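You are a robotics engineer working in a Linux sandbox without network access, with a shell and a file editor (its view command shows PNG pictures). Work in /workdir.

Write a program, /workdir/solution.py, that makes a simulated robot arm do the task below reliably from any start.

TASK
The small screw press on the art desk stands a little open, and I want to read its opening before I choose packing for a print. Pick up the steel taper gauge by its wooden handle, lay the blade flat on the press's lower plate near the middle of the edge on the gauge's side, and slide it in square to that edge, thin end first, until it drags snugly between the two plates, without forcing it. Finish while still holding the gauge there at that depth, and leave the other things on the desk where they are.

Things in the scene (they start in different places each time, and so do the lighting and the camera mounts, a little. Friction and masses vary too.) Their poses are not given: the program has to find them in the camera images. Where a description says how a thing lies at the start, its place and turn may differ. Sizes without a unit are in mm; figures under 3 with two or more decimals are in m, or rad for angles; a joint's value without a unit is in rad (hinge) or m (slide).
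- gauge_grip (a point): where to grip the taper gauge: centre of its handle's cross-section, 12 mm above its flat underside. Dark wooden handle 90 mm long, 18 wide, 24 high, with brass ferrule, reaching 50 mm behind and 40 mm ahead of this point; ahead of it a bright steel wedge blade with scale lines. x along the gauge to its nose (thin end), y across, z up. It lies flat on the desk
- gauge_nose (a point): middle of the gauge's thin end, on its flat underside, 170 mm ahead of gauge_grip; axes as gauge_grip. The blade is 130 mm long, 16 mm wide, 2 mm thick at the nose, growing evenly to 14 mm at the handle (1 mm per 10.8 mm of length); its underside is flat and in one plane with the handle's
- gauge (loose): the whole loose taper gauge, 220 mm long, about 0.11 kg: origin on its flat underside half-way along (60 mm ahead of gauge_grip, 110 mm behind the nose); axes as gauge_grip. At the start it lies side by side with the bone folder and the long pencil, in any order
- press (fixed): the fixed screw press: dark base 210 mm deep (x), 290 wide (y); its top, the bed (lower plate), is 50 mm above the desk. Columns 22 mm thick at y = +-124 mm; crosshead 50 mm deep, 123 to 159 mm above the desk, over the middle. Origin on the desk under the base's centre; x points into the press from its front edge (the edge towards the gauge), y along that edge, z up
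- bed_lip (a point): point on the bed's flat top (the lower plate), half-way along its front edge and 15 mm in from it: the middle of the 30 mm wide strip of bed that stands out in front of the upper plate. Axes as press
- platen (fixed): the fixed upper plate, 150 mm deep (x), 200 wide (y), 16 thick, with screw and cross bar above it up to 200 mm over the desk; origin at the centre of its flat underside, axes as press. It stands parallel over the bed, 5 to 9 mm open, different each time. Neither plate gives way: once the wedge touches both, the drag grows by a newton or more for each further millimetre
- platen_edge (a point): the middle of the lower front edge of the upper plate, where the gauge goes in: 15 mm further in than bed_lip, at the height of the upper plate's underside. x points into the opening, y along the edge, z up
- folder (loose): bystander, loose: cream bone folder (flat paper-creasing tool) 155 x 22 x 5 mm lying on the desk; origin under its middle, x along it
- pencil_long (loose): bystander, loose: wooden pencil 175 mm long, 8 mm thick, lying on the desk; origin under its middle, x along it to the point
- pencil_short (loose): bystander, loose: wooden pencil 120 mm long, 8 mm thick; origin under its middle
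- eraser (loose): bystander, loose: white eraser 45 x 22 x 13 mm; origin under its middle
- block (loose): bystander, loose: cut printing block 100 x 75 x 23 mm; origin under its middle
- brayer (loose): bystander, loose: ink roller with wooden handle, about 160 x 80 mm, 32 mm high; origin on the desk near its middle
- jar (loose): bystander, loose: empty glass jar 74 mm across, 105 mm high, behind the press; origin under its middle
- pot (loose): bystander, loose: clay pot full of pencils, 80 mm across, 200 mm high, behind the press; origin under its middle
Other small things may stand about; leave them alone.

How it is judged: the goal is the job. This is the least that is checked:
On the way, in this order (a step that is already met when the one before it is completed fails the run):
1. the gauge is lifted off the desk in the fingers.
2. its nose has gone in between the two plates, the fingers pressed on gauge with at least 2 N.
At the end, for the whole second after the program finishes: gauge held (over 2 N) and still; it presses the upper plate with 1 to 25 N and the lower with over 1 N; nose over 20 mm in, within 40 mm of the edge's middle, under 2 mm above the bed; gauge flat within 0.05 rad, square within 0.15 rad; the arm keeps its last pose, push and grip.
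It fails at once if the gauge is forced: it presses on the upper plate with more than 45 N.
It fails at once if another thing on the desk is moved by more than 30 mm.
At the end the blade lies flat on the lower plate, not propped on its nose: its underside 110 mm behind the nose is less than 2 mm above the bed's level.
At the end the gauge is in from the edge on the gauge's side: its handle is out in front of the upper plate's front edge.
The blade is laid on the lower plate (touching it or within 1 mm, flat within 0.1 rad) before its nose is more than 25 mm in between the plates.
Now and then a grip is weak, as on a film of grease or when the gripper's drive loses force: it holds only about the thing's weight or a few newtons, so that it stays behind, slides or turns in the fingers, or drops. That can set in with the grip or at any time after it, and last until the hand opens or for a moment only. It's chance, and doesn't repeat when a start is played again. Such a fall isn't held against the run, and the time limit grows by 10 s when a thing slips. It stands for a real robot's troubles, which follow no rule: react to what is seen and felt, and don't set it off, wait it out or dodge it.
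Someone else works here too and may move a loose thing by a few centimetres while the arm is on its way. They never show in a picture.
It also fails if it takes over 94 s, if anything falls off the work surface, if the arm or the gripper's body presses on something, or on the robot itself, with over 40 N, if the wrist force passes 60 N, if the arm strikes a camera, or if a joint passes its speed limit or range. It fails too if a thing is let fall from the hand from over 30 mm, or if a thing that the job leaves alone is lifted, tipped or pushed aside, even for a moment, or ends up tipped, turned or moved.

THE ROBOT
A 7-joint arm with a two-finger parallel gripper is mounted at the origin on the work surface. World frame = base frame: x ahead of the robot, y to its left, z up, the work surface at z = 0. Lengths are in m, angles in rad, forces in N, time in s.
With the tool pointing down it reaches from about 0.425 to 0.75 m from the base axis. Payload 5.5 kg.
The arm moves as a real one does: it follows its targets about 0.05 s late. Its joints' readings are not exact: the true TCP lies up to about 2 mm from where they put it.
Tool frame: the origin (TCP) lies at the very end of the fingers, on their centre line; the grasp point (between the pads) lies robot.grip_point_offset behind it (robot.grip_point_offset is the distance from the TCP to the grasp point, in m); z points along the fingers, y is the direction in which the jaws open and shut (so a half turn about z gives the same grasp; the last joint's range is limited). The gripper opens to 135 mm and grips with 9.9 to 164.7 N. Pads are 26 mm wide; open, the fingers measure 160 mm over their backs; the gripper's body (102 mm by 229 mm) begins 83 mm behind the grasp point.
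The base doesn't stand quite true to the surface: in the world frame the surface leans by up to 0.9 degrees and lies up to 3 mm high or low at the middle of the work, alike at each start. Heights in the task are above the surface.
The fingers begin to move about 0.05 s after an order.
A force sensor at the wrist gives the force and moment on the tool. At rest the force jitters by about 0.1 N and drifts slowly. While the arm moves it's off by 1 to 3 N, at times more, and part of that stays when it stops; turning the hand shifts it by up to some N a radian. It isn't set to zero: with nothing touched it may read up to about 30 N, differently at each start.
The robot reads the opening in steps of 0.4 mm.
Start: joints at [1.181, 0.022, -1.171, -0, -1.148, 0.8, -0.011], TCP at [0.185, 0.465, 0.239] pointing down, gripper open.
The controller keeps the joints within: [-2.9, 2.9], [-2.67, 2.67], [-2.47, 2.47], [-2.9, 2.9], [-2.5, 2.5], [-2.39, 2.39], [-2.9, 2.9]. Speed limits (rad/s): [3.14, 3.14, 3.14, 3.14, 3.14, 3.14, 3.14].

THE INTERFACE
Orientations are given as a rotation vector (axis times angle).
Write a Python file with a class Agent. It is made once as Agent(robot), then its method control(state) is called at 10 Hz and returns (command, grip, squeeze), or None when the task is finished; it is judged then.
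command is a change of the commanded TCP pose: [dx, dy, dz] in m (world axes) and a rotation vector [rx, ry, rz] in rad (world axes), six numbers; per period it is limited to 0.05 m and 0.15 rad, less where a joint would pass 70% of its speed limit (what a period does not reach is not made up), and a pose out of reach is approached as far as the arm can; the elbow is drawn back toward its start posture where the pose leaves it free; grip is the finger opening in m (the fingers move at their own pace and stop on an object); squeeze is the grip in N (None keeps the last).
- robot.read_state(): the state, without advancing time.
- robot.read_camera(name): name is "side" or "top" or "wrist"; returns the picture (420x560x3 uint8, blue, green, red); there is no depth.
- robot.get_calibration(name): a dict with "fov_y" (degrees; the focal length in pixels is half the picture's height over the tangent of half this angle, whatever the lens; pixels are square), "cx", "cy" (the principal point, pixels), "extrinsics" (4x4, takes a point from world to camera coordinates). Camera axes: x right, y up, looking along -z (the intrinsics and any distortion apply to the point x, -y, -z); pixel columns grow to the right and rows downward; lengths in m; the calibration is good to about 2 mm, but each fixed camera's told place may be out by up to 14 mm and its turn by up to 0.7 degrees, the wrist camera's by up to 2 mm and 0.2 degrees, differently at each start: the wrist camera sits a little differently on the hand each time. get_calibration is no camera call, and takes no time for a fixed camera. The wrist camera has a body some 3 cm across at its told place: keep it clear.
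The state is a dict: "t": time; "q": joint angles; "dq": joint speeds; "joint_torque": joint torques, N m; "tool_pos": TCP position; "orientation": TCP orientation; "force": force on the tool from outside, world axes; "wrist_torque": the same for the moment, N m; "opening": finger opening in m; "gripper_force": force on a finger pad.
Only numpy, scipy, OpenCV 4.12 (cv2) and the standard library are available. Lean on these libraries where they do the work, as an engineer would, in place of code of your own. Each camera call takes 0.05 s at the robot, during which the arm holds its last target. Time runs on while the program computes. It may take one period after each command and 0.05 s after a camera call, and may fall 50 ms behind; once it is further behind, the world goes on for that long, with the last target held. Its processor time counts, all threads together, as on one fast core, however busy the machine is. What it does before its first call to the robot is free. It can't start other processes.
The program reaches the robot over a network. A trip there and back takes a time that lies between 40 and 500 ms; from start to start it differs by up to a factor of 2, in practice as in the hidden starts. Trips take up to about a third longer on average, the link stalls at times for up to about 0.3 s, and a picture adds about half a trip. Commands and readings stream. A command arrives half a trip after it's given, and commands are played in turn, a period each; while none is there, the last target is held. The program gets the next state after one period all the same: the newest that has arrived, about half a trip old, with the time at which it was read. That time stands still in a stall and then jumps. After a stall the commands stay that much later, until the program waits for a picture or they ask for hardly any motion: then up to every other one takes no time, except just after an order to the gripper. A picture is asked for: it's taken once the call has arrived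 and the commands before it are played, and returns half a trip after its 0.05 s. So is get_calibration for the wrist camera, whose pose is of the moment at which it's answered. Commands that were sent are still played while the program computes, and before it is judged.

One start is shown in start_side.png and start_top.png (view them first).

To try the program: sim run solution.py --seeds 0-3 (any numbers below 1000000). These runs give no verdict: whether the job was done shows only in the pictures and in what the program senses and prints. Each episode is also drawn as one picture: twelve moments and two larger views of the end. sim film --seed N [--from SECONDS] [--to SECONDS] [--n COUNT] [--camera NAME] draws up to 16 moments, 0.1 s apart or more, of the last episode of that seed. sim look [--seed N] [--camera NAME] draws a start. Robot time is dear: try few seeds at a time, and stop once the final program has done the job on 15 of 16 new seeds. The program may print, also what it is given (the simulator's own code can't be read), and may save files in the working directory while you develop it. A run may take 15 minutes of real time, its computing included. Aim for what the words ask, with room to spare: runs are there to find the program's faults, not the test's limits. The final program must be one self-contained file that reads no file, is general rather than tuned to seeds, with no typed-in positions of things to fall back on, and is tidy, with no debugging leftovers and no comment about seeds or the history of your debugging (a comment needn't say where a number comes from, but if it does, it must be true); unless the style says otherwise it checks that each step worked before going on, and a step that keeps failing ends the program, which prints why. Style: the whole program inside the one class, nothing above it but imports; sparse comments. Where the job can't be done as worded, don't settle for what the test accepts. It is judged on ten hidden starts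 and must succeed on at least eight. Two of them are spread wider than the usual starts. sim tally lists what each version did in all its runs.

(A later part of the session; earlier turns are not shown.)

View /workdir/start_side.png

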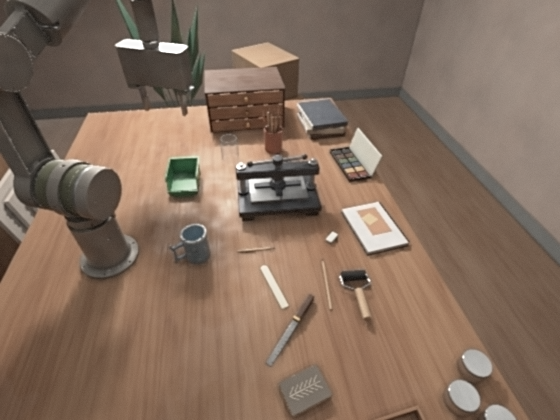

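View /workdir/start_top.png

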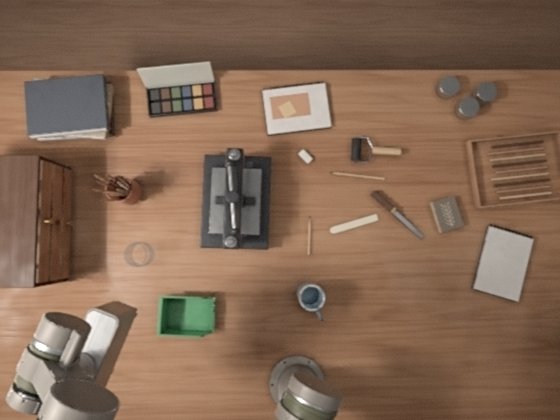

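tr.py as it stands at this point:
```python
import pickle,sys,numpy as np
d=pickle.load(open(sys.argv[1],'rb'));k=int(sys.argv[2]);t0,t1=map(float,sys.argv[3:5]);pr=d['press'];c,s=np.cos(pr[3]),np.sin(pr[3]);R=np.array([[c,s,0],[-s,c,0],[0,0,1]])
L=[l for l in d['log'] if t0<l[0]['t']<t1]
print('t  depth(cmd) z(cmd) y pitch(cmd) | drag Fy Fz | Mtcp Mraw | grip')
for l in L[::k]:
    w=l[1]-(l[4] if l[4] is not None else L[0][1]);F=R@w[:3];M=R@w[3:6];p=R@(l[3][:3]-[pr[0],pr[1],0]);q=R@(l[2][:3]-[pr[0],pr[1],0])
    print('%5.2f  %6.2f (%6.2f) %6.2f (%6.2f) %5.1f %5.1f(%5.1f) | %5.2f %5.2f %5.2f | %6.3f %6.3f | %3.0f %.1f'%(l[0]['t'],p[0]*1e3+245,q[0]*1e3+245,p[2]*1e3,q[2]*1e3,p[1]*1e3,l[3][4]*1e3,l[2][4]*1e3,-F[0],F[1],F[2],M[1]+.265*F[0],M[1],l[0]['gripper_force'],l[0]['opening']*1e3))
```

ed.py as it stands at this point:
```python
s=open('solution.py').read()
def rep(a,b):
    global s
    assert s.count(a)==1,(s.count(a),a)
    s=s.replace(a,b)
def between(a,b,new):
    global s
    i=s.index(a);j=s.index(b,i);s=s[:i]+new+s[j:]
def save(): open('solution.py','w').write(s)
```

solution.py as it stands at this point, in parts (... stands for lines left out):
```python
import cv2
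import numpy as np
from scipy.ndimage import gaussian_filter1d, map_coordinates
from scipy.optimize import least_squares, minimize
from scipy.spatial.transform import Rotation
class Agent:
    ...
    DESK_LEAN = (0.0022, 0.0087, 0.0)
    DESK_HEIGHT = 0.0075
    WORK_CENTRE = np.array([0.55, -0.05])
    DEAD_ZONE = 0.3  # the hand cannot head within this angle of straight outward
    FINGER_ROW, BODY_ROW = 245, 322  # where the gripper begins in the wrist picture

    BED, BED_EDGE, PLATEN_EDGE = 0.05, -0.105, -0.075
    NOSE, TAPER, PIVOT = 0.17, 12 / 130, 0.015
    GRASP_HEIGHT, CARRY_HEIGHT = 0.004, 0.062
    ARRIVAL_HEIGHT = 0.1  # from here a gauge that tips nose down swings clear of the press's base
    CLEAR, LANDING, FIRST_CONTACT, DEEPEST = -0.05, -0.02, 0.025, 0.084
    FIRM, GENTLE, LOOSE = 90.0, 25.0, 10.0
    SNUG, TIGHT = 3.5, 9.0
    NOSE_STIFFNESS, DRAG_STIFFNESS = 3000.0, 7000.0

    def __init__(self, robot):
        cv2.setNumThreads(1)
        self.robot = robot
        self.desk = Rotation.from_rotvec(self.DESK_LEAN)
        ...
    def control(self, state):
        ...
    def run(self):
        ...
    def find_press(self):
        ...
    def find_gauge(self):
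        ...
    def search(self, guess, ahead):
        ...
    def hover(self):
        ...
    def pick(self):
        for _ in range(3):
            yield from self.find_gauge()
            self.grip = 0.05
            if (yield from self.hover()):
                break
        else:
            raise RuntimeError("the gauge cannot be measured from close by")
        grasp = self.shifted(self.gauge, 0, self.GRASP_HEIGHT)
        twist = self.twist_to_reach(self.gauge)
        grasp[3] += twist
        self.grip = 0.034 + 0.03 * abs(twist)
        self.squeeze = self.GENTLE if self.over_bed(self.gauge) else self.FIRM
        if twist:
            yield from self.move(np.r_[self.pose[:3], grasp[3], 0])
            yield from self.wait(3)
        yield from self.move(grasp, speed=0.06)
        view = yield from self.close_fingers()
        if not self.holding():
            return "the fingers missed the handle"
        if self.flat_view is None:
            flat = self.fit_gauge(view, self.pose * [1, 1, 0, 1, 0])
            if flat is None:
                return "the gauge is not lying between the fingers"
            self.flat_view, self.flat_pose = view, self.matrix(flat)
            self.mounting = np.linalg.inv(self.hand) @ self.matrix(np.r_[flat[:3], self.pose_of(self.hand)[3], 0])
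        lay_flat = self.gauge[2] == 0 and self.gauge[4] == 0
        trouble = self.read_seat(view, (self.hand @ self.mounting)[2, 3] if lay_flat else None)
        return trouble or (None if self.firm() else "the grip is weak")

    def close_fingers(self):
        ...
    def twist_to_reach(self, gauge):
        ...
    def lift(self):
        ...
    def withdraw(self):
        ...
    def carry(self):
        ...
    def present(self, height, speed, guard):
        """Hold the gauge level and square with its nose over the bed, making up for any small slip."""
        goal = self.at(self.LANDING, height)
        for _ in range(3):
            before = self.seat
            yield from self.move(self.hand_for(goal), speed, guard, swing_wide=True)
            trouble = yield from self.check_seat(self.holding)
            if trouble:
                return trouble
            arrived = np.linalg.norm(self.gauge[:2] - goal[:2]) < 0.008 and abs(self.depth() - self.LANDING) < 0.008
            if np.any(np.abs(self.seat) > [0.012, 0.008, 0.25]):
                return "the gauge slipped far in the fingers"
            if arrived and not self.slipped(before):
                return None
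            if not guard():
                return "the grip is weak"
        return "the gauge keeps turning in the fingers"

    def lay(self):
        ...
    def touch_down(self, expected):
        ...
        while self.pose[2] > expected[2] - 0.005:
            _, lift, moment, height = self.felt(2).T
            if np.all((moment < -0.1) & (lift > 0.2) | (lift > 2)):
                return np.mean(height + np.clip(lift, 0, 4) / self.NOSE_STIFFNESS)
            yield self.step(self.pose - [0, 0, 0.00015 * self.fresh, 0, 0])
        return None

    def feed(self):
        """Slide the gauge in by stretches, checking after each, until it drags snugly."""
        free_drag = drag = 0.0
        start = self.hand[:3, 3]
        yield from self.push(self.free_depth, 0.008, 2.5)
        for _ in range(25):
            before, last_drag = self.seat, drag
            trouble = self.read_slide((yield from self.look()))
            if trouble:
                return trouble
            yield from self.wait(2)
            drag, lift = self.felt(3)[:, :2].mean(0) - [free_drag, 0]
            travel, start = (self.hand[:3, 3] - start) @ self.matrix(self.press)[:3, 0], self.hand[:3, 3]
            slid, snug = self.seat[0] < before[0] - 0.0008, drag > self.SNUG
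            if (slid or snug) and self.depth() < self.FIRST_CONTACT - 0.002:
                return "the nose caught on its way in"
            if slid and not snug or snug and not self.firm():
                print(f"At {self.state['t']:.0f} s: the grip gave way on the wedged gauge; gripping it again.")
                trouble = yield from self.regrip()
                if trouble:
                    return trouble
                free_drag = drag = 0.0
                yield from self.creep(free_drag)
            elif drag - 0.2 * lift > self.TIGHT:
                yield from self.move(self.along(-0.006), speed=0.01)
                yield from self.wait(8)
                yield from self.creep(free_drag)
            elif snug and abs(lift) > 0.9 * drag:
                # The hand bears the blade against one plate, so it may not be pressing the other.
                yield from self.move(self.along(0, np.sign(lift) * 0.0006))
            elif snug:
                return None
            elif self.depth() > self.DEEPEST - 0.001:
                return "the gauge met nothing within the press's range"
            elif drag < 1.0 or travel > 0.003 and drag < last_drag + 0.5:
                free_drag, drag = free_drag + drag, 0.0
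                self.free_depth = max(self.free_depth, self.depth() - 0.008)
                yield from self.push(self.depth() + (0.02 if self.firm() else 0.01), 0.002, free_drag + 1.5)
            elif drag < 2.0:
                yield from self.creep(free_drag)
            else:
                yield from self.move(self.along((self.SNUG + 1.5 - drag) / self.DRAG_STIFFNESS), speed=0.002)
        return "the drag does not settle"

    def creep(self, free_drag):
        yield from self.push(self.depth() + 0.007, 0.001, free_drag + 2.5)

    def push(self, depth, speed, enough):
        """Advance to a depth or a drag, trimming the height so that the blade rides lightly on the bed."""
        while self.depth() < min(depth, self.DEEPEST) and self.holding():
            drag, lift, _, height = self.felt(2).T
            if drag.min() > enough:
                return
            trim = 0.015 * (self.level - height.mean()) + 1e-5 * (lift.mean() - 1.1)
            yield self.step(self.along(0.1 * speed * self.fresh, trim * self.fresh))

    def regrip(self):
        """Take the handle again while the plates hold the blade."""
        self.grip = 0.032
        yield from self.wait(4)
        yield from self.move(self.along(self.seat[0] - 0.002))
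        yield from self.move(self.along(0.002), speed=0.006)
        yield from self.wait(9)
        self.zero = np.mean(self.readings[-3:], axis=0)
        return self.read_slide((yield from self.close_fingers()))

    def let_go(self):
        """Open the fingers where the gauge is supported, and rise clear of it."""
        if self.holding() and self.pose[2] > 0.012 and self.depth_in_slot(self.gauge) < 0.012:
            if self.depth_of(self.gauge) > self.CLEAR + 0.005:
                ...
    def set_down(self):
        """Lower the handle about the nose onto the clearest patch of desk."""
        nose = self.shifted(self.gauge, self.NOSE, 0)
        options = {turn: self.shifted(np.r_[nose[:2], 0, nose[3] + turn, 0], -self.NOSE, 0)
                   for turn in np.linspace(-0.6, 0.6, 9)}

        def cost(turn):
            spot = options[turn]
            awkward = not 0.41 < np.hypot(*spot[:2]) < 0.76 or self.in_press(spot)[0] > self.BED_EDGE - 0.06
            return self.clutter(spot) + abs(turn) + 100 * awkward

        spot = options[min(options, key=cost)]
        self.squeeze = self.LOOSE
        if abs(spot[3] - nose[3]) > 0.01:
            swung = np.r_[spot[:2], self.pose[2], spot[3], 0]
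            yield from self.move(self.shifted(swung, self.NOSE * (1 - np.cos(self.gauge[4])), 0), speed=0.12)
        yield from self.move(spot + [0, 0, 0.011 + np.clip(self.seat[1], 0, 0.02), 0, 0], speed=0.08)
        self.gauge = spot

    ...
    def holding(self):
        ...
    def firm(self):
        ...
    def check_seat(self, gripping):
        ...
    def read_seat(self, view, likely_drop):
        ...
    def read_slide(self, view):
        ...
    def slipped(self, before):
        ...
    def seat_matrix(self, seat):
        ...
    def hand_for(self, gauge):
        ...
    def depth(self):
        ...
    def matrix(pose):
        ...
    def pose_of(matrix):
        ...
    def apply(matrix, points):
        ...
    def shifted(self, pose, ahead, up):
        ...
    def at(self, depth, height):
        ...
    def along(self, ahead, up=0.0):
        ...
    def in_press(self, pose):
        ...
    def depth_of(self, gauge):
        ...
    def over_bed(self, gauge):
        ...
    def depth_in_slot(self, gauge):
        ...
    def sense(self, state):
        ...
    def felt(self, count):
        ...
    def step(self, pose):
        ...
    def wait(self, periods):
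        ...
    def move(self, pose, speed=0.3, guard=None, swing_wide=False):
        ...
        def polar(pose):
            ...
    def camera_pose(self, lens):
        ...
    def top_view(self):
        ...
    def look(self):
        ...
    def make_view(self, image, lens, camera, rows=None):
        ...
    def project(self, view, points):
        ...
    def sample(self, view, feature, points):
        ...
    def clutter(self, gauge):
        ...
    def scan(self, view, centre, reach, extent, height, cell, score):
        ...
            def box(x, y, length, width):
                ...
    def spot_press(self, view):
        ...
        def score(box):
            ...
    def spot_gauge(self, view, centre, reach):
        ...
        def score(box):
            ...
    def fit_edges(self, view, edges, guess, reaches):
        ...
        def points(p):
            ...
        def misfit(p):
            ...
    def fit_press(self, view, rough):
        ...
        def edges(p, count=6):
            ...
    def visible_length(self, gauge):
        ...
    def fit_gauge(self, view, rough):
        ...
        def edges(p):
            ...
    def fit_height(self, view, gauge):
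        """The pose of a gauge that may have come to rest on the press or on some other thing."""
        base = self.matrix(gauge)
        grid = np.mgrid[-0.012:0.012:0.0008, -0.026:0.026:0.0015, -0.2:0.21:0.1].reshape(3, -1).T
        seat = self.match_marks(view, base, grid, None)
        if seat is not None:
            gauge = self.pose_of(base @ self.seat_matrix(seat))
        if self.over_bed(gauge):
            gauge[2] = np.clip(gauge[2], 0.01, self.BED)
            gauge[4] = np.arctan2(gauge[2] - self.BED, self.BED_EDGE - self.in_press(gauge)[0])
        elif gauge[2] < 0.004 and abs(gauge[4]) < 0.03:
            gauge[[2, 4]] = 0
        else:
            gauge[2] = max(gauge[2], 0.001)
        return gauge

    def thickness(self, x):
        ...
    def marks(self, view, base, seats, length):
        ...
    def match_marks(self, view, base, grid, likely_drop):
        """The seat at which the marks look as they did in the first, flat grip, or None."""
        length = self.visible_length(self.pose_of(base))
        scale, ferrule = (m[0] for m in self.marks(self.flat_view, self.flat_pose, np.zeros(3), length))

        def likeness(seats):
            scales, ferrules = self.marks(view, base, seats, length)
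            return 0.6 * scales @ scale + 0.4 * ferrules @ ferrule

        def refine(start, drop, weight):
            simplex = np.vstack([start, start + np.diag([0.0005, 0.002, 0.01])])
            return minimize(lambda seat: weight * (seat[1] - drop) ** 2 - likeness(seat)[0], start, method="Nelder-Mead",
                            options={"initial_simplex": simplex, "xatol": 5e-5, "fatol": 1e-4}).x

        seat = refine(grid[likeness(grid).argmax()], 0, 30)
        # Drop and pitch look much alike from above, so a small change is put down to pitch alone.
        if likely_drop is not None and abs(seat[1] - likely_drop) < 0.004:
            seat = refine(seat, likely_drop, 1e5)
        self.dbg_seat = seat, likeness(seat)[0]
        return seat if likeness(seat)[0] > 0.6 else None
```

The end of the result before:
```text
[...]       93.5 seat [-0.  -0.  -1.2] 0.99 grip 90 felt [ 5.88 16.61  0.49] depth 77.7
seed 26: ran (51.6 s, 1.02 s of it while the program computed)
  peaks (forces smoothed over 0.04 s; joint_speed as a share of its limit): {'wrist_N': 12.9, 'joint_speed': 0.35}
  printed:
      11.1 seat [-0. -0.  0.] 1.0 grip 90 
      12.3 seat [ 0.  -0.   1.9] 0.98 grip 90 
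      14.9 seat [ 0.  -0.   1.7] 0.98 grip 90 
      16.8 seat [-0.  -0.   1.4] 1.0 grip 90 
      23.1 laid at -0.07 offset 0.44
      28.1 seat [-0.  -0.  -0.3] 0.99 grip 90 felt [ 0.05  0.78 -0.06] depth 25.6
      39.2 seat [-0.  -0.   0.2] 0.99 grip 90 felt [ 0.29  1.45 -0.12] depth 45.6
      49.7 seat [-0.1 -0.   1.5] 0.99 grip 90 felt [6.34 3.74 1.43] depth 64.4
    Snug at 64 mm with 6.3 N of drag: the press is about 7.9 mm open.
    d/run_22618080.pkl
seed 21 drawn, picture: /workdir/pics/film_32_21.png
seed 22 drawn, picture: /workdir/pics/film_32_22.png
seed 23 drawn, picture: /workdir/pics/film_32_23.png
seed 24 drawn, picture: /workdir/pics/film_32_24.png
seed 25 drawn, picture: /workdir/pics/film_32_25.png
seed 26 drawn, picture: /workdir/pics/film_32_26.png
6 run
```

```bash
cd /workdir; cat > wrap2.txt <<'E'
E
python3 - <<'E'
w=open('wrap.txt').read()
w=w.replace("        if out is None:\n","        if out is None or (state['t'] > 92.5 and not hasattr(self, 'saved')):\n            self.saved = 1\n")
open('wrap.txt','w').write(w)
E
ls -t d | head -5; python3 tr.py d/run_22618080.pkl 4 24 50;  python3 tr.py d/run_22599841.pkl 4 43 59; python3 tr.py d/run_22614093.pkl 4 35 53
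```

```text
run_22618080.pkl
run_22614093.pkl
run_22613552.pkl
run_22603177.pkl
run_22602555.pkl
t  depth(cmd) z(cmd) y pitch(cmd) | drag Fy Fz | Mtcp Mraw | grip
24.03   -4.44 ( -0.94)  54.38 ( 53.76)   1.7   2.3(  0.9) |  0.14 -0.06  0.07 | -0.052 -0.015 |  90 17.7
24.43   -1.63 (  2.26)  54.32 ( 53.73)   1.3   2.6(  0.9) |  0.30 -0.31  1.27 | -0.107 -0.027 |  90 17.7
24.83    1.46 (  5.46)  54.31 ( 53.72)   0.8   2.8(  0.9) |  0.49  0.16  0.61 | -0.173 -0.043 |  90 17.7
25.23    4.68 (  8.66)  54.27 ( 53.71)   1.0   2.8(  0.9) |  0.02  0.64  0.82 | -0.071 -0.065 |  90 17.7
25.56    8.03 ( 11.86)  54.22 ( 53.69)   0.9   1.4(  0.9) |  0.31  0.10  0.53 | -0.090 -0.010 |  90 17.7
26.03   11.75 ( 15.06)  54.20 ( 53.67)   0.7   1.6(  0.9) |  0.24  0.16  0.36 | -0.098 -0.034 |  90 17.7
26.43   14.59 ( 18.26)  54.21 ( 53.65)   0.7   1.6(  0.9) |  0.30  0.08  0.83 | -0.099 -0.018 |  90 17.7
26.82   17.77 ( 21.46)  54.22 ( 53.65)   0.7   1.6(  0.9) |  0.28 -0.16  0.62 | -0.096 -0.022 |  90 17.7
27.21   20.87 ( 24.66)  54.18 ( 53.64)   1.2   1.5(  0.9) |  0.43  0.04  0.96 | -0.144 -0.031 |  90 17.7
28.26   25.25 ( 24.66)  54.15 ( 53.64)   0.9   1.7(  0.9) | -0.06 -0.29  1.03 | -0.089 -0.105 |  90 17.7
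28.68   25.25 ( 25.46)  54.14 ( 53.65)   0.9   1.7(  0.9) |  0.01 -0.21  0.92 | -0.104 -0.101 |  90 17.7
29.07   25.77 ( 26.26)  54.14 ( 53.66)   0.8   1.7(  0.9) |  0.13 -0.03  0.87 | -0.101 -0.066 |  90 17.7
29.48   26.72 ( 27.06)  54.17 ( 53.67)   1.0   1.7(  0.9) |  0.28  0.20  0.90 | -0.142 -0.069 |  90 17.7
29.75   27.23 ( 27.66)  54.17 ( 53.67)   1.0   1.7(  0.9) |  0.42  0.09  0.85 | -0.170 -0.059 |  90 17.7
30.23   28.11 ( 28.46)  54.17 ( 53.67)   0.9   1.8(  0.9) |  0.38  0.23  0.91 | -0.159 -0.059 |  90 17.7
30.61   28.68 ( 29.26)  54.17 ( 53.67)   0.8   1.8(  0.9) |  0.58  0.32  1.07 | -0.213 -0.059 |  90 17.7
31.03   29.54 ( 30.06)  54.15 ( 53.69)   1.0   1.8(  0.9) |  0.39  0.58  1.28 | -0.178 -0.075 |  90 17.7
31.45   29.67 ( 30.86)  54.26 ( 53.71)   1.0   3.0(  0.9) |  0.79  0.17  1.40 | -0.284 -0.073 |  90 17.7
31.85   30.46 ( 31.66)  54.25 ( 53.72)   0.9   3.0(  0.9) |  0.88  0.20  1.52 | -0.315 -0.082 |  90 17.7
32.26   31.25 ( 32.46)  54.26 ( 53.74)   0.8   3.1(  0.9) |  0.47 -0.06  1.21 | -0.201 -0.077 |  90 17.7
32.67   32.10 ( 33.26)  54.28 ( 53.76)   1.0   3.1(  0.9) |  0.29  0.04  1.45 | -0.153 -0.077 |  90 17.7
33.06   32.86 ( 34.06)  54.33 ( 53.77)   0.9   3.1(  0.9) |  0.43  0.21  1.54 | -0.166 -0.052 |  90 17.7
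33.48   33.69 ( 34.86)  54.33 ( 53.78)   0.8   3.1(  0.9) |  0.27  0.14  1.14 | -0.132 -0.059 |  90 17.7
33.87   34.44 ( 35.66)  54.33 ( 53.78)   0.8   3.1(  0.9) |  0.62  0.01  1.25 | -0.221 -0.057 |  90 17.7
34.24   36.01 ( 36.46)  54.29 ( 53.78)   0.6   1.6(  0.9) |  0.37 -0.02  0.31 | -0.115 -0.017 |  90 17.7
34.67   36.86 ( 37.26)  54.39 ( 53.74)   0.8   1.6(  0.9) |  0.41  0.04  0.16 | -0.097  0.012 |  90 17.7
35.07   37.64 ( 38.06)  54.38 ( 53.70)   0.7   1.6(  0.9) |  0.20  0.11  0.21 | -0.041  0.011 |  90 17.7
35.45   38.39 ( 38.86)  54.38 ( 53.67)   0.6   1.6(  0.9) |  0.49  0.31  0.14 | -0.122  0.007 |  90 17.7
35.87   39.14 ( 39.66)  54.34 ( 53.63)  -0.1   1.8(  0.9) |  0.52 -0.59  0.69 | -0.118  0.020 |  90 17.7
36.26   39.93 ( 40.46)  53.99 ( 53.69)   0.2   1.8(  0.9) |  0.93  0.17  2.51 | -0.375 -0.129 |  90 17.7
36.62   40.72 ( 41.26)  54.38 ( 53.69)   0.5   1.8(  0.9) |  0.25  0.04 -0.21 | -0.063  0.002 |  90 17.7
37.08   41.61 ( 42.06)  54.38 ( 53.65)   0.4   1.8(  0.9) |  0.06  0.12  0.27 | -0.012  0.003 |  90 17.7
37.44   42.33 ( 42.86)  54.04 ( 53.69)   0.7   1.7(  0.9) |  0.73  0.27  2.09 | -0.305 -0.113 |  90 17.7
37.82   43.08 ( 43.66)  54.03 ( 53.75)   0.6   1.7(  0.9) |  0.73  0.25  2.07 | -0.302 -0.108 |  90 17.7
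38.27   43.99 ( 44.46)  54.52 ( 53.75)   0.4   1.8(  0.9) |  0.32  0.31 -0.18 | -0.090 -0.006 |  90 17.7
38.66   45.18 ( 44.66)  54.14 ( 53.74)   0.7   1.8(  0.9) |  0.29 -0.18  1.45 | -0.193 -0.116 |  90 17.7
39.64   45.05 ( 45.26)  54.15 ( 53.76)   0.7   2.0(  0.9) | -0.67  0.27  1.50 | -0.110 -0.288 |  90 17.7
40.04   44.94 ( 46.06)  54.17 ( 53.81)   0.7   3.0(  0.9) |  0.29 -0.29  2.33 | -0.194 -0.116 |  90 17.7
40.44   45.82 ( 46.86)  54.11 ( 53.88)   1.0   3.0(  0.9) |  0.50 -0.28  2.48 | -0.259 -0.128 |  90 17.7
40.83   46.53 ( 47.66)  54.11 ( 53.95)   1.0   3.0(  0.9) |  0.44 -0.40  2.84 | -0.245 -0.127 |  90 17.7
41.27   47.41 ( 48.46)  54.59 ( 53.97)   0.7   3.1(  0.9) | -0.01  0.21  0.28 |  0.004  0.002 |  90 17.7
41.67   48.17 ( 49.26)  54.59 ( 53.92)   0.7   3.1(  0.9) | -0.07  0.09  0.27 |  0.022  0.003 |  90 17.7
42.02   48.85 ( 50.06)  54.59 ( 53.87)   0.6   3.1(  0.9) |  0.08  0.17 -0.07 | -0.021  0.001 |  90 17.7
42.40   49.59 ( 50.86)  54.58 ( 53.82)   0.6   3.1(  0.9) |  0.41  0.26  0.34 | -0.104  0.004 |  90 17.7
42.85   50.54 ( 51.66)  54.21 ( 53.86)   1.4   2.9(  0.9) |  0.70 -0.18  1.70 | -0.269 -0.084 |  90 17.7
43.20   52.07 ( 52.46)  54.60 ( 53.82)   1.1   1.5(  0.9) |  0.17  0.68  0.13 | -0.043  0.002 |  90 17.7
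43.65   52.94 ( 53.26)  54.59 ( 53.78)   1.1   1.5(  0.9) |  0.16 -0.36  0.97 | -0.037  0.005 |  90 17.7
44.05   53.75 ( 54.06)  54.20 ( 53.79)   1.4   1.5(  0.9) |  0.37  0.28  1.26 | -0.156 -0.058 |  90 17.7
44.46   54.51 ( 54.86)  54.20 ( 53.80)   1.4   1.5(  0.9) |  0.36  0.03  1.06 | -0.145 -0.049 |  90 17.7
44.86   55.30 ( 55.66)  54.20 ( 53.81)   1.3   1.5(  0.9) |  0.28  0.22  1.19 | -0.123 -0.050 |  90 17.7
45.26   56.04 ( 56.46)  54.20 ( 53.83)   0.6   1.6(  0.9) |  0.25  0.09  1.43 | -0.116 -0.051 |  90 17.7
45.62   56.75 ( 57.26)  54.70 ( 53.81)   0.3   1.7(  0.9) | -0.09  0.12 -0.29 |  0.008 -0.015 |  90 17.7
46.04   57.57 ( 58.06)  54.70 ( 53.73)   0.3   1.7(  0.9) | -0.25  0.08 -0.42 |  0.060 -0.008 |  90 17.7
46.44   58.41 ( 58.86)  54.23 ( 53.69)   1.0   1.6(  0.9) | -0.03 -0.10  1.24 | -0.072 -0.079 |  90 17.7
46.83   59.19 ( 59.66)  54.21 ( 53.71)   1.1   1.6(  0.9) |  0.01 -0.10  1.44 | -0.054 -0.050 |  90 17.7
47.20   59.92 ( 60.46)  54.21 ( 53.73)   1.0   1.6(  0.9) |  0.06  0.03  1.42 | -0.086 -0.071 |  90 17.7
47.66   60.82 ( 61.06)  54.21 ( 53.75)   1.0   1.7(  0.9) |  0.05 -0.25  1.44 | -0.059 -0.046 |  90 17.7
48.08   60.78 ( 61.86)  54.23 ( 53.79)   1.0   2.9(  0.9) |  0.15  0.03  2.29 | -0.131 -0.091 |  90 17.7
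48.46   61.54 ( 62.66)  54.23 ( 53.85)   0.9   2.9(  0.9) |  1.30  0.01  3.21 | -0.170  0.174 |  90 17.7
48.84   62.28 ( 63.46)  54.37 ( 53.91)   1.1   2.9(  0.9) |  2.24  0.14  2.46 | -0.099  0.495 |  90 17.7
49.84   63.07 ( 63.46)  54.39 ( 53.91)   1.0   3.0(  0.9) |  6.17  0.19  3.75 | -0.194  1.441 |  90 17.7
t  depth(cmd) z(cmd) y pitch(cmd) | drag Fy Fz | Mtcp Mraw | grip
43.81   44.22 ( 43.53)  53.59 ( 52.98)   1.3  -2.8( -3.5) |  0.59  0.01  1.90 | -0.257 -0.100 |  90 17.7
44.23   44.22 ( 44.45)  53.59 ( 53.02)   1.3  -2.8( -3.5) |  0.47  0.01  2.00 | -0.222 -0.099 |  90 17.7
44.62   43.79 ( 45.37)  53.61 ( 53.07)   1.9  -1.7( -3.5) |  0.50  0.23  2.89 | -0.270 -0.137 |  90 17.7
45.00   44.76 ( 45.83)  53.61 ( 53.11)   1.9  -1.6( -3.5) |  0.55  0.06  2.84 | -0.285 -0.140 |  90 17.7
45.44   45.44 ( 46.75)  53.61 ( 53.17)   1.9  -1.6( -3.5) |  0.54 -0.23  2.92 | -0.287 -0.144 |  90 17.7
45.81   46.31 ( 47.67)  53.61 ( 53.25)   1.9  -1.6( -3.5) |  0.35 -0.08  3.09 | -0.254 -0.162 |  90 17.7
46.23   47.07 ( 48.59)  53.61 ( 53.33)   2.0  -1.6( -3.5) |  0.55  0.24  3.32 | -0.294 -0.148 |  90 17.7
46.62   48.12 ( 49.51)  53.61 ( 53.41)   2.0  -1.6( -3.5) |  0.56 -0.05  3.38 | -0.298 -0.149 |  90 17.7
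46.95   48.87 ( 50.20)  53.61 ( 53.48)   2.0  -1.6( -3.5) |  0.22  0.02  3.63 | -0.210 -0.153 |  90 17.7
47.44   49.52 ( 51.12)  53.61 ( 53.60)   2.0  -1.5( -3.5) |  0.81 -0.29  3.99 | -0.321 -0.106 |  90 17.7
47.83   50.71 ( 52.04)  53.61 ( 53.71)   2.1  -1.5( -3.5) |  0.79 -0.37  3.87 | -0.350 -0.141 |  90 17.7
48.23   51.62 ( 52.96)  54.03 ( 53.77)   1.6  -1.5( -3.5) | -0.33 -0.14  0.23 |  0.074 -0.014 |  90 17.7
48.60   52.44 ( 53.88)  54.31 ( 53.70)   1.4  -1.5( -3.5) | -0.04 -0.21  0.33 |  0.011  0.001 |  90 17.7
49.00   53.32 ( 54.80)  54.36 ( 53.62)   2.1  -1.5( -3.5) | -0.03  0.09  0.36 |  0.013  0.004 |  90 17.7
49.43   55.01 ( 55.72)  54.34 ( 53.55)   2.1  -2.9( -3.5) |  0.21  0.15 -0.03 | -0.051  0.004 |  90 17.7
49.77   55.76 ( 56.64)  54.34 ( 53.46)   2.2  -2.9( -3.5) | -0.20  0.18 -0.14 |  0.050 -0.003 |  90 17.7
50.23   56.81 ( 57.56)  54.34 ( 53.36)   2.2  -2.9( -3.5) |  0.05  0.49 -0.39 | -0.013 -0.001 |  90 17.7
50.60   57.65 ( 58.48)  54.33 ( 53.27)   2.2  -2.9( -3.5) |  0.03  0.07 -0.20 | -0.012 -0.004 |  90 17.7
51.03   58.60 ( 59.40)  53.76 ( 53.21)   2.5  -2.8( -3.5) |  0.50  0.19  1.92 | -0.200 -0.066 |  90 17.7
51.38   59.36 ( 60.32)  53.76 ( 53.24)   2.6  -2.8( -3.5) |  0.42  0.06  2.10 | -0.184 -0.072 |  90 17.7
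51.76   60.42 ( 61.24)  53.76 ( 53.27)   1.9  -2.8( -3.5) |  0.49 -0.39  2.12 | -0.206 -0.077 |  90 17.7
52.15   61.22 ( 62.16)  53.76 ( 53.31)   2.0  -2.8( -3.5) |  0.42 -0.13  2.31 | -0.177 -0.066 |  90 17.7
52.60   62.38 ( 63.08)  54.02 ( 53.33)   1.7  -2.8( -3.5) | -0.29 -0.02 -0.04 |  0.059 -0.018 |  90 17.7
53.03   63.33 ( 63.54)  53.80 ( 53.34)   1.4  -2.8( -3.5) |  0.49  0.20  2.14 | -0.196 -0.067 |  90 17.7
54.12   63.51 ( 64.00)  53.83 ( 53.37)   1.4  -1.6( -3.5) |  0.61  0.01  3.24 | -0.233 -0.072 |  90 17.7
54.48   63.52 ( 64.92)  53.83 ( 53.45)   1.4  -1.6( -3.5) |  0.48 -0.04  3.15 | -0.200 -0.073 |  90 17.7
54.92   64.56 ( 65.84)  53.83 ( 53.52)   1.4  -1.6( -3.5) |  0.73  0.00  3.33 | -0.265 -0.072 |  90 17.7
55.23   65.18 ( 66.76)  53.83 ( 53.60)   1.5  -1.5( -3.5) |  0.46  0.11  3.15 | -0.206 -0.084 |  90 17.7
55.70   66.30 ( 67.68)  54.09 ( 53.66)   1.3  -1.6( -3.5) | -0.37 -0.13  0.35 |  0.066 -0.031 |  90 17.7
56.10   67.13 ( 68.60)  54.27 ( 53.58)   1.9  -1.5( -3.5) | -0.60  0.34 -0.36 |  0.119 -0.041 |  90 17.7
56.52   68.14 ( 69.52)  54.33 ( 53.46)   1.9  -1.5( -3.5) | -0.16  0.16 -0.86 |  0.107  0.065 |  90 17.7
56.80   68.75 ( 70.44)  54.33 ( 53.34)   1.9  -1.4( -3.5) | -0.08 -0.13 -1.17 |  0.152  0.130 |  90 17.7
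57.29   69.70 ( 71.36)  53.97 ( 53.23)   2.1  -1.4( -3.5) |  1.93 -0.08  3.11 | -0.189  0.323 |  90 17.7
57.71   70.89 ( 72.05)  54.04 ( 53.25)   2.0  -2.2( -3.5) |  5.29  0.30  3.67 | -0.053  1.349 |  90 17.7
58.89   71.73 ( 72.05)  54.06 ( 53.25)   2.0  -2.1( -3.5) | 10.17  0.21  6.46 | -0.175  2.521 |  90 17.7
t  depth(cmd) z(cmd) y pitch(cmd) | drag Fy Fz | Mtcp Mraw | grip
35.65   25.07 ( 24.78)  54.01 ( 53.53)   1.4   0.6( -0.8) |  0.55 -0.08  1.72 | -0.267 -0.121 |  90 17.7
36.03   25.07 ( 25.58)  54.01 ( 53.55)   1.4   0.6( -0.8) |  0.73  0.02  1.75 | -0.317 -0.124 |  90 17.7
36.43   25.59 ( 26.38)  54.01 ( 53.59)   1.4   0.6( -0.8) |  0.59  0.13  1.88 | -0.276 -0.120 |  90 17.7
36.82   26.41 ( 27.18)  54.01 ( 53.63)   1.4   0.7( -0.8) |  0.56 -0.02  2.10 | -0.250 -0.102 |  90 17.7
37.24   27.24 ( 27.98)  54.01 ( 53.68)   1.4   0.7( -0.8) |  0.54 -0.09  2.37 | -0.250 -0.107 |  90 17.7
37.62   27.99 ( 28.78)  54.01 ( 53.72)   2.1   0.7( -0.8) |  0.97  0.11  2.14 | -0.368 -0.110 |  90 17.7
38.05   28.83 ( 29.58)  54.01 ( 53.77)   2.1   0.7( -0.8) |  0.75 -0.00  2.39 | -0.304 -0.104 |  90 17.7
38.45   30.32 ( 30.38)  54.02 ( 53.80)   1.7  -0.6( -0.8) |  0.25 -0.34  0.72 | -0.150 -0.083 |  90 17.7
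38.83   31.05 ( 31.18)  54.03 ( 53.79)   1.7  -0.6( -0.8) |  0.32 -0.41  1.06 | -0.142 -0.057 |  90 17.7
39.25   31.89 ( 31.98)  54.03 ( 53.79)   1.7  -0.6( -0.8) |  0.52 -0.71  1.18 | -0.198 -0.059 |  90 17.7
39.61   32.60 ( 32.78)  54.03 ( 53.78)   1.8  -0.6( -0.8) |  0.58 -0.50  1.01 | -0.219 -0.066 |  90 17.7
40.02   33.40 ( 33.58)  54.03 ( 53.78)   1.8  -0.5( -0.8) |  0.40 -0.74  1.02 | -0.175 -0.070 |  90 17.7
40.44   34.25 ( 34.38)  54.03 ( 53.79)   1.8  -0.5( -0.8) |  0.72 -0.16  1.39 | -0.259 -0.068 |  90 17.7
40.77   34.90 ( 35.18)  54.48 ( 53.77)   1.3  -0.5( -0.8) |  0.29 -0.45  0.32 | -0.076  0.001 |  90 17.7
41.25   35.02 ( 35.98)  54.52 ( 53.71)   1.3   1.0( -0.8) |  0.01 -0.36  0.32 |  0.008  0.009 |  90 17.7
41.64   35.79 ( 36.78)  54.52 ( 53.65)   1.3   1.1( -0.8) |  0.24 -0.42  0.26 | -0.067 -0.005 |  90 17.7
42.05   36.60 ( 37.58)  54.52 ( 53.58)   1.4   1.1( -0.8) |  0.30 -0.33  0.17 | -0.077  0.003 |  90 17.7
42.44   37.38 ( 38.38)  54.52 ( 53.52)   1.4   1.1( -0.8) | -0.07 -0.26  0.28 |  0.018  0.000 |  90 17.7
42.83   38.15 ( 39.18)  54.52 ( 53.46)   1.4   1.1( -0.8) |  0.18 -0.25  0.13 | -0.052 -0.005 |  90 17.7
43.22   38.91 ( 39.98)  54.51 ( 53.39)   1.4   1.1( -0.8) |  0.18 -0.00  0.14 | -0.051 -0.005 |  90 17.7
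43.65   39.76 ( 40.78)  54.52 ( 53.32)   1.5   1.1( -0.8) | -0.14 -0.17 -0.05 |  0.033 -0.003 |  90 17.7
44.00   40.46 ( 41.58)  54.52 ( 53.24)   1.5   1.2( -0.8) |  0.00 -0.23 -0.04 | -0.008 -0.007 |  90 17.7
44.43   41.27 ( 42.38)  53.97 ( 53.22)   1.8   1.2( -0.8) |  0.71 -0.43  3.06 | -0.329 -0.140 |  90 17.7
44.83   42.08 ( 43.18)  53.94 ( 53.31)   1.8   1.2( -0.8) |  0.81 -0.20  3.41 | -0.374 -0.160 |  90 17.7
45.24   43.74 ( 43.98)  53.87 ( 53.41)   1.5  -0.3( -0.8) |  1.26 -0.09  2.81 | -0.555 -0.222 |  90 17.7
45.64   44.51 ( 44.78)  53.87 ( 53.49)   1.4  -0.3( -0.8) |  1.10 -0.19  2.62 | -0.445 -0.153 |  90 17.7
46.67   45.52 ( 44.78)  53.87 ( 53.49)   1.5  -0.3( -0.8) |  1.09 -0.27  2.98 | -0.427 -0.138 |  90 17.7
47.13   45.52 ( 45.58)  53.87 ( 53.58)   1.5  -0.3( -0.8) |  0.98 -0.34  2.86 | -0.395 -0.135 |  90 17.7
47.52   46.21 ( 46.38)  53.91 ( 53.66)   1.1  -0.3( -0.8) |  0.70 -0.33  2.61 | -0.319 -0.135 |  90 17.7
47.90   46.89 ( 47.18)  53.79 ( 53.76)   1.1  -0.3( -0.8) |  0.88 -0.13  3.78 | -0.436 -0.202 |  90 17.7
48.28   47.63 ( 47.98)  54.00 ( 53.83)   1.6  -0.2( -0.8) |  0.91 -0.34  1.95 | -0.350 -0.108 |  90 17.7
48.68   48.43 ( 48.78)  54.12 ( 53.84)   1.5  -0.2( -0.8) |  0.64 -0.18  1.03 | -0.239 -0.069 |  90 17.7
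49.12   48.61 ( 49.58)  54.27 ( 53.82)   1.4   1.1( -0.8) |  0.33 -0.23  1.15 | -0.181 -0.094 |  90 17.7
49.52   49.37 ( 50.38)  54.31 ( 53.80)   1.4   1.2( -0.8) |  0.45 -0.39  0.94 | -0.158 -0.039 |  90 17.7
49.88   50.07 ( 51.18)  54.35 ( 53.78)   1.4   1.2( -0.8) |  0.45 -0.36  0.50 | -0.147 -0.027 |  90 17.7
50.33   50.96 ( 51.98)  54.39 ( 53.73)   1.4   1.2( -0.8) |  0.02 -0.11  0.21 | -0.012 -0.007 |  90 17.7
50.73   51.72 ( 52.78)  54.42 ( 53.67)   1.4   1.2( -0.8) |  0.32 -0.03  0.31 |  0.015  0.099 |  90 17.7
51.12   52.43 ( 53.58)  54.46 ( 53.62)   1.4   1.3( -0.8) |  1.62 -0.16  0.34 |  0.065  0.495 |  90 17.7
51.52   53.13 ( 53.98)  54.47 ( 53.59)   1.5   1.3( -0.8) |  4.77 -0.01  0.64 | -0.018  1.247 |  90 17.7
```

```bash
cd /workdir; python3 - <<'E'
from ed import *
rep("FIRM, GENTLE, LOOSE = 90.0, 25.0, 10.0","FIRM, GENTLE = 90.0, 13.0  # in the gentle grip the gauge can turn, and so seats itself")
rep("self.squeeze = self.LOOSE","self.squeeze = self.GENTLE")
rep("SNUG, TIGHT = 3.5, 9.0","SNUG, TIGHT = 3.0, 9.3")
between("    def feed(self):","    def regrip(self):",'''    def feed(self):
        """Slide the gauge in by stretches, checking after each, until it drags snugly."""
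        pinch, start = 0.0, self.hand[:3, 3]
        yield from self.push(self.FIRST_CONTACT, 0.008, 2.0)
        if self.firm():
            self.squeeze = self.GENTLE
        yield from self.push(self.free_depth, 0.008, 2.0)
        for _ in range(25):
            before, last_pinch = self.seat, pinch
            trouble = self.read_slide((yield from self.look()))
            if trouble:
                return trouble
            yield from self.wait(2)
            drag, lift = self.felt(3)[:, :2].mean(0)
            pinch = self.pinch(drag, lift)
            travel, start = (self.hand[:3, 3] - start) @ self.matrix(self.press)[:3, 0], self.hand[:3, 3]
            slid, snug = self.seat[0] < before[0] - 0.0008, pinch > self.SNUG
            if (slid or snug) and self.depth() < self.FIRST_CONTACT - 0.002:
                return "the nose caught on its way in"
            if slid and not snug or snug and not self.firm():
                print(f"At {self.state['t']:.0f} s: the grip gave way on the wedged gauge; gripping it again.")
                trouble = yield from self.regrip()
                if trouble:
                    return trouble
                pinch = 0.0
                yield from self.creep()
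            elif drag - 0.17 * lift > self.TIGHT:
                yield from self.move(self.along(-0.006), speed=0.01)
                yield from self.wait(8)
                yield from self.creep()
            elif snug:
                return None
            elif self.depth() > self.DEEPEST - 0.001:
                return "the gauge met nothing within the press's range"
            elif pinch > 0.8 and travel > 0.005 and pinch < last_pinch + 0.4 and last_pinch > 0.8:
                # A drag that does not grow with depth is the sensor's drift.
                self.zero[:3] -= pinch * self.matrix(self.press)[:3, 0]
                pinch = 0.0
            elif pinch > 1.7:
                yield from self.move(self.along((self.SNUG + 1.3 - pinch) / self.DRAG_STIFFNESS), speed=0.002)
            elif pinch > 0.8:
                yield from self.creep()
            else:
                self.free_depth = max(self.free_depth, self.depth() - 0.008)
                yield from self.push(self.depth() + (0.02 if self.firm() else 0.01), 0.0022, 1.2)
        return "the drag does not settle"

    @staticmethod
    def pinch(drag, lift):
        """The part of the drag that bearing on one plate alone cannot explain."""
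        return drag - 0.35 * abs(lift)

    def creep(self):
        yield from self.push(self.depth() + 0.007, 0.001, 2.0)

    def push(self, depth, speed, enough):
        """Advance to a depth or a pinch, trimming the height so that the blade rides lightly on the bed."""
        while self.depth() < min(depth, self.DEEPEST) and self.holding():
            drag, lift, _, height = self.felt(2).T
            if self.pinch(drag, lift).min() > enough:
                return
            trim = 0.025 * (self.level - height.mean()) + 0.7e-5 * (lift.mean() - 0.3)
            yield self.step(self.along(0.1 * speed * self.fresh, trim * self.fresh))

''')
rep("        self.grip = 0.032\n","        self.grip, self.squeeze = 0.032, self.GENTLE\n")
rep("abs(seat[1] - likely_drop) < 0.004:","abs(seat[1] - likely_drop) < 0.004 * (0.142 / length) ** 2:")
rep('''if np.any(np.abs(self.seat) > [0.012, 0.008, 0.25]):''','''if abs(self.seat[0]) > 0.012 or self.seat[1] > 0.008 or abs(self.seat[2]) > 0.25:''')
rep('''            gauge[2] = np.clip(gauge[2], 0.01, self.BED)
            gauge[4] = np.arctan2(gauge[2] - self.BED, self.BED_EDGE - self.in_press(gauge)[0])
''','''            # It leans on the bed's edge, no more steeply than the widest opening lets it.
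            overhang, depth = self.BED_EDGE - self.in_press(gauge)[0], self.depth_in_slot(gauge)
            play = max(0.009 - self.thickness(self.NOSE - depth), 0) / 0.03 if depth else 1
            gauge[2] = np.clip(gauge[2], max(self.BED - play * overhang, 0.01), self.BED)
            gauge[4] = np.arctan2(gauge[2] - self.BED, overhang)
''')
save()
E
cat solution.py wrap.txt > dev.py; sim run dev.py --seeds 24-25 | grep -v " fit ";  sim run dev.py --seeds 22 | grep -v " fit "
```

```text
seed 24: ran (68.63 s, 1.01 s of it while the program computed)
  peaks (forces smoothed over 0.04 s; joint_speed as a share of its limit): {'wrist_N': 12.96, 'joint_speed': 0.25}; upsets: ['gauge was moved 35 mm at 7.5 s']
  printed:
      13.9 seat [-0.   0.   0.1] 1.0 grip 90 
      15.5 seat [-0.   0.   0.5] 1.0 grip 90 
      19.5 seat [-0.   0.   2.1] 0.99 grip 90 
      21.6 seat [-0.  -0.   3.1] 0.99 grip 90 
      28.6 laid at -0.19 offset 0.49
      33.9 seat [-0.1 -0.   1.4] 0.97 grip 13 felt [-0.05  0.53 -0.  ] depth 25.6
      44.2 seat [-0.1 -0.  -1.1] 0.98 grip 13 felt [ 0.53  0.55 -0.03] depth 45.6
      54.9 seat [-0.1 -0.   3.6] 0.97 grip 13 felt [ 0.14  1.35 -0.06] depth 65.6
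      60.9 seat [-0.1 -0.  -2.5] 0.98 grip 13 felt [ 9.29 -7.67  2.52] depth 75.7
      66.6 seat [-0.2 -0.   0.7] 0.98 grip 13 felt [6.87 7.84 1.46] depth 72.3
    Snug at 72 mm with 6.9 N of drag: the press is about 8.7 mm open.
    d/run_22634239.pkl
seed 25: ran (64.18 s, 0.85 s of it while the program computed)
  peaks (forces smoothed over 0.04 s; joint_speed as a share of its limit): {'wrist_N': 12.25, 'joint_speed': 0.43}
  printed:
      15.3 seat [ 0.   0.  -0.1] 1.0 grip 90 
      16.4 seat [ 0.  -0.  -0.4] 1.0 grip 90 
      22.6 seat [ 0.1  0.  -0.2] 0.99 grip 90 
      24.6 seat [ 0.1  0.  -0.6] 0.99 grip 90 
      30.4 laid at 0.16 offset 0.53
      35.3 seat [0.3 0.  0.2] 0.98 grip 13 felt [-0.07  0.36 -0.02] depth 25.6
      45.6 seat [ 0.3  0.  -1.3] 0.98 grip 13 felt [-0.31 -0.12  0.01] depth 45.9
      55.9 seat [ 0.3  0.  -2.1] 0.97 grip 13 felt [-0.52  3.2  -0.2 ] depth 65.9
      62.4 seat [0.3 0.  3.6] 0.97 grip 13 felt [ 7.14 -8.75  1.9 ] depth 77.8
    Snug at 78 mm with 7.1 N of drag: the press is about 9.2 mm open.
    d/run_22633982.pkl
seed 24 drawn, picture: /workdir/pics/film_34_24.png
seed 25 drawn, picture: /workdir/pics/film_34_25.png
2 run
seed 22: ran (61.41 s, 1.08 s of it while the program computed)
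  peaks (forces smoothed over 0.04 s; joint_speed as a share of its limit): {'wrist_N': 13.73, 'joint_speed': 0.41}
  printed:
      14.3 seat [-0.  -0.  -0.1] 1.0 grip 90 
      15.7 seat [-0.   0.   0.8] 1.0 grip 90 
      20.4 seat [-0.   0.   0.9] 1.0 grip 90 
      22.5 seat [-0.   0.   0.7] 1.0 grip 90 
      28.9 laid at -0.06 offset 0.53
      34.0 seat [-0.1  0.   1.5] 0.98 grip 13 felt [ 0.39  0.74 -0.06] depth 25.6
      44.3 seat [-0.1  0.   1.9] 0.98 grip 13 felt [-0.   -0.12  0.01] depth 45.5
      54.7 seat [-0.1 -0.   4.6] 0.98 grip 13 felt [-0.03 -0.18  0.01] depth 65.6
      59.5 seat [-0.1 -0.  -9.9] 0.99 grip 13 felt [6.76 4.49 1.6 ] depth 73.7
    Snug at 74 mm with 6.7 N of drag: the press is about 8.8 mm open.
    d/run_22638148.pkl
seed 22 drawn, picture: /workdir/pics/film_35_22.png
1 run
```

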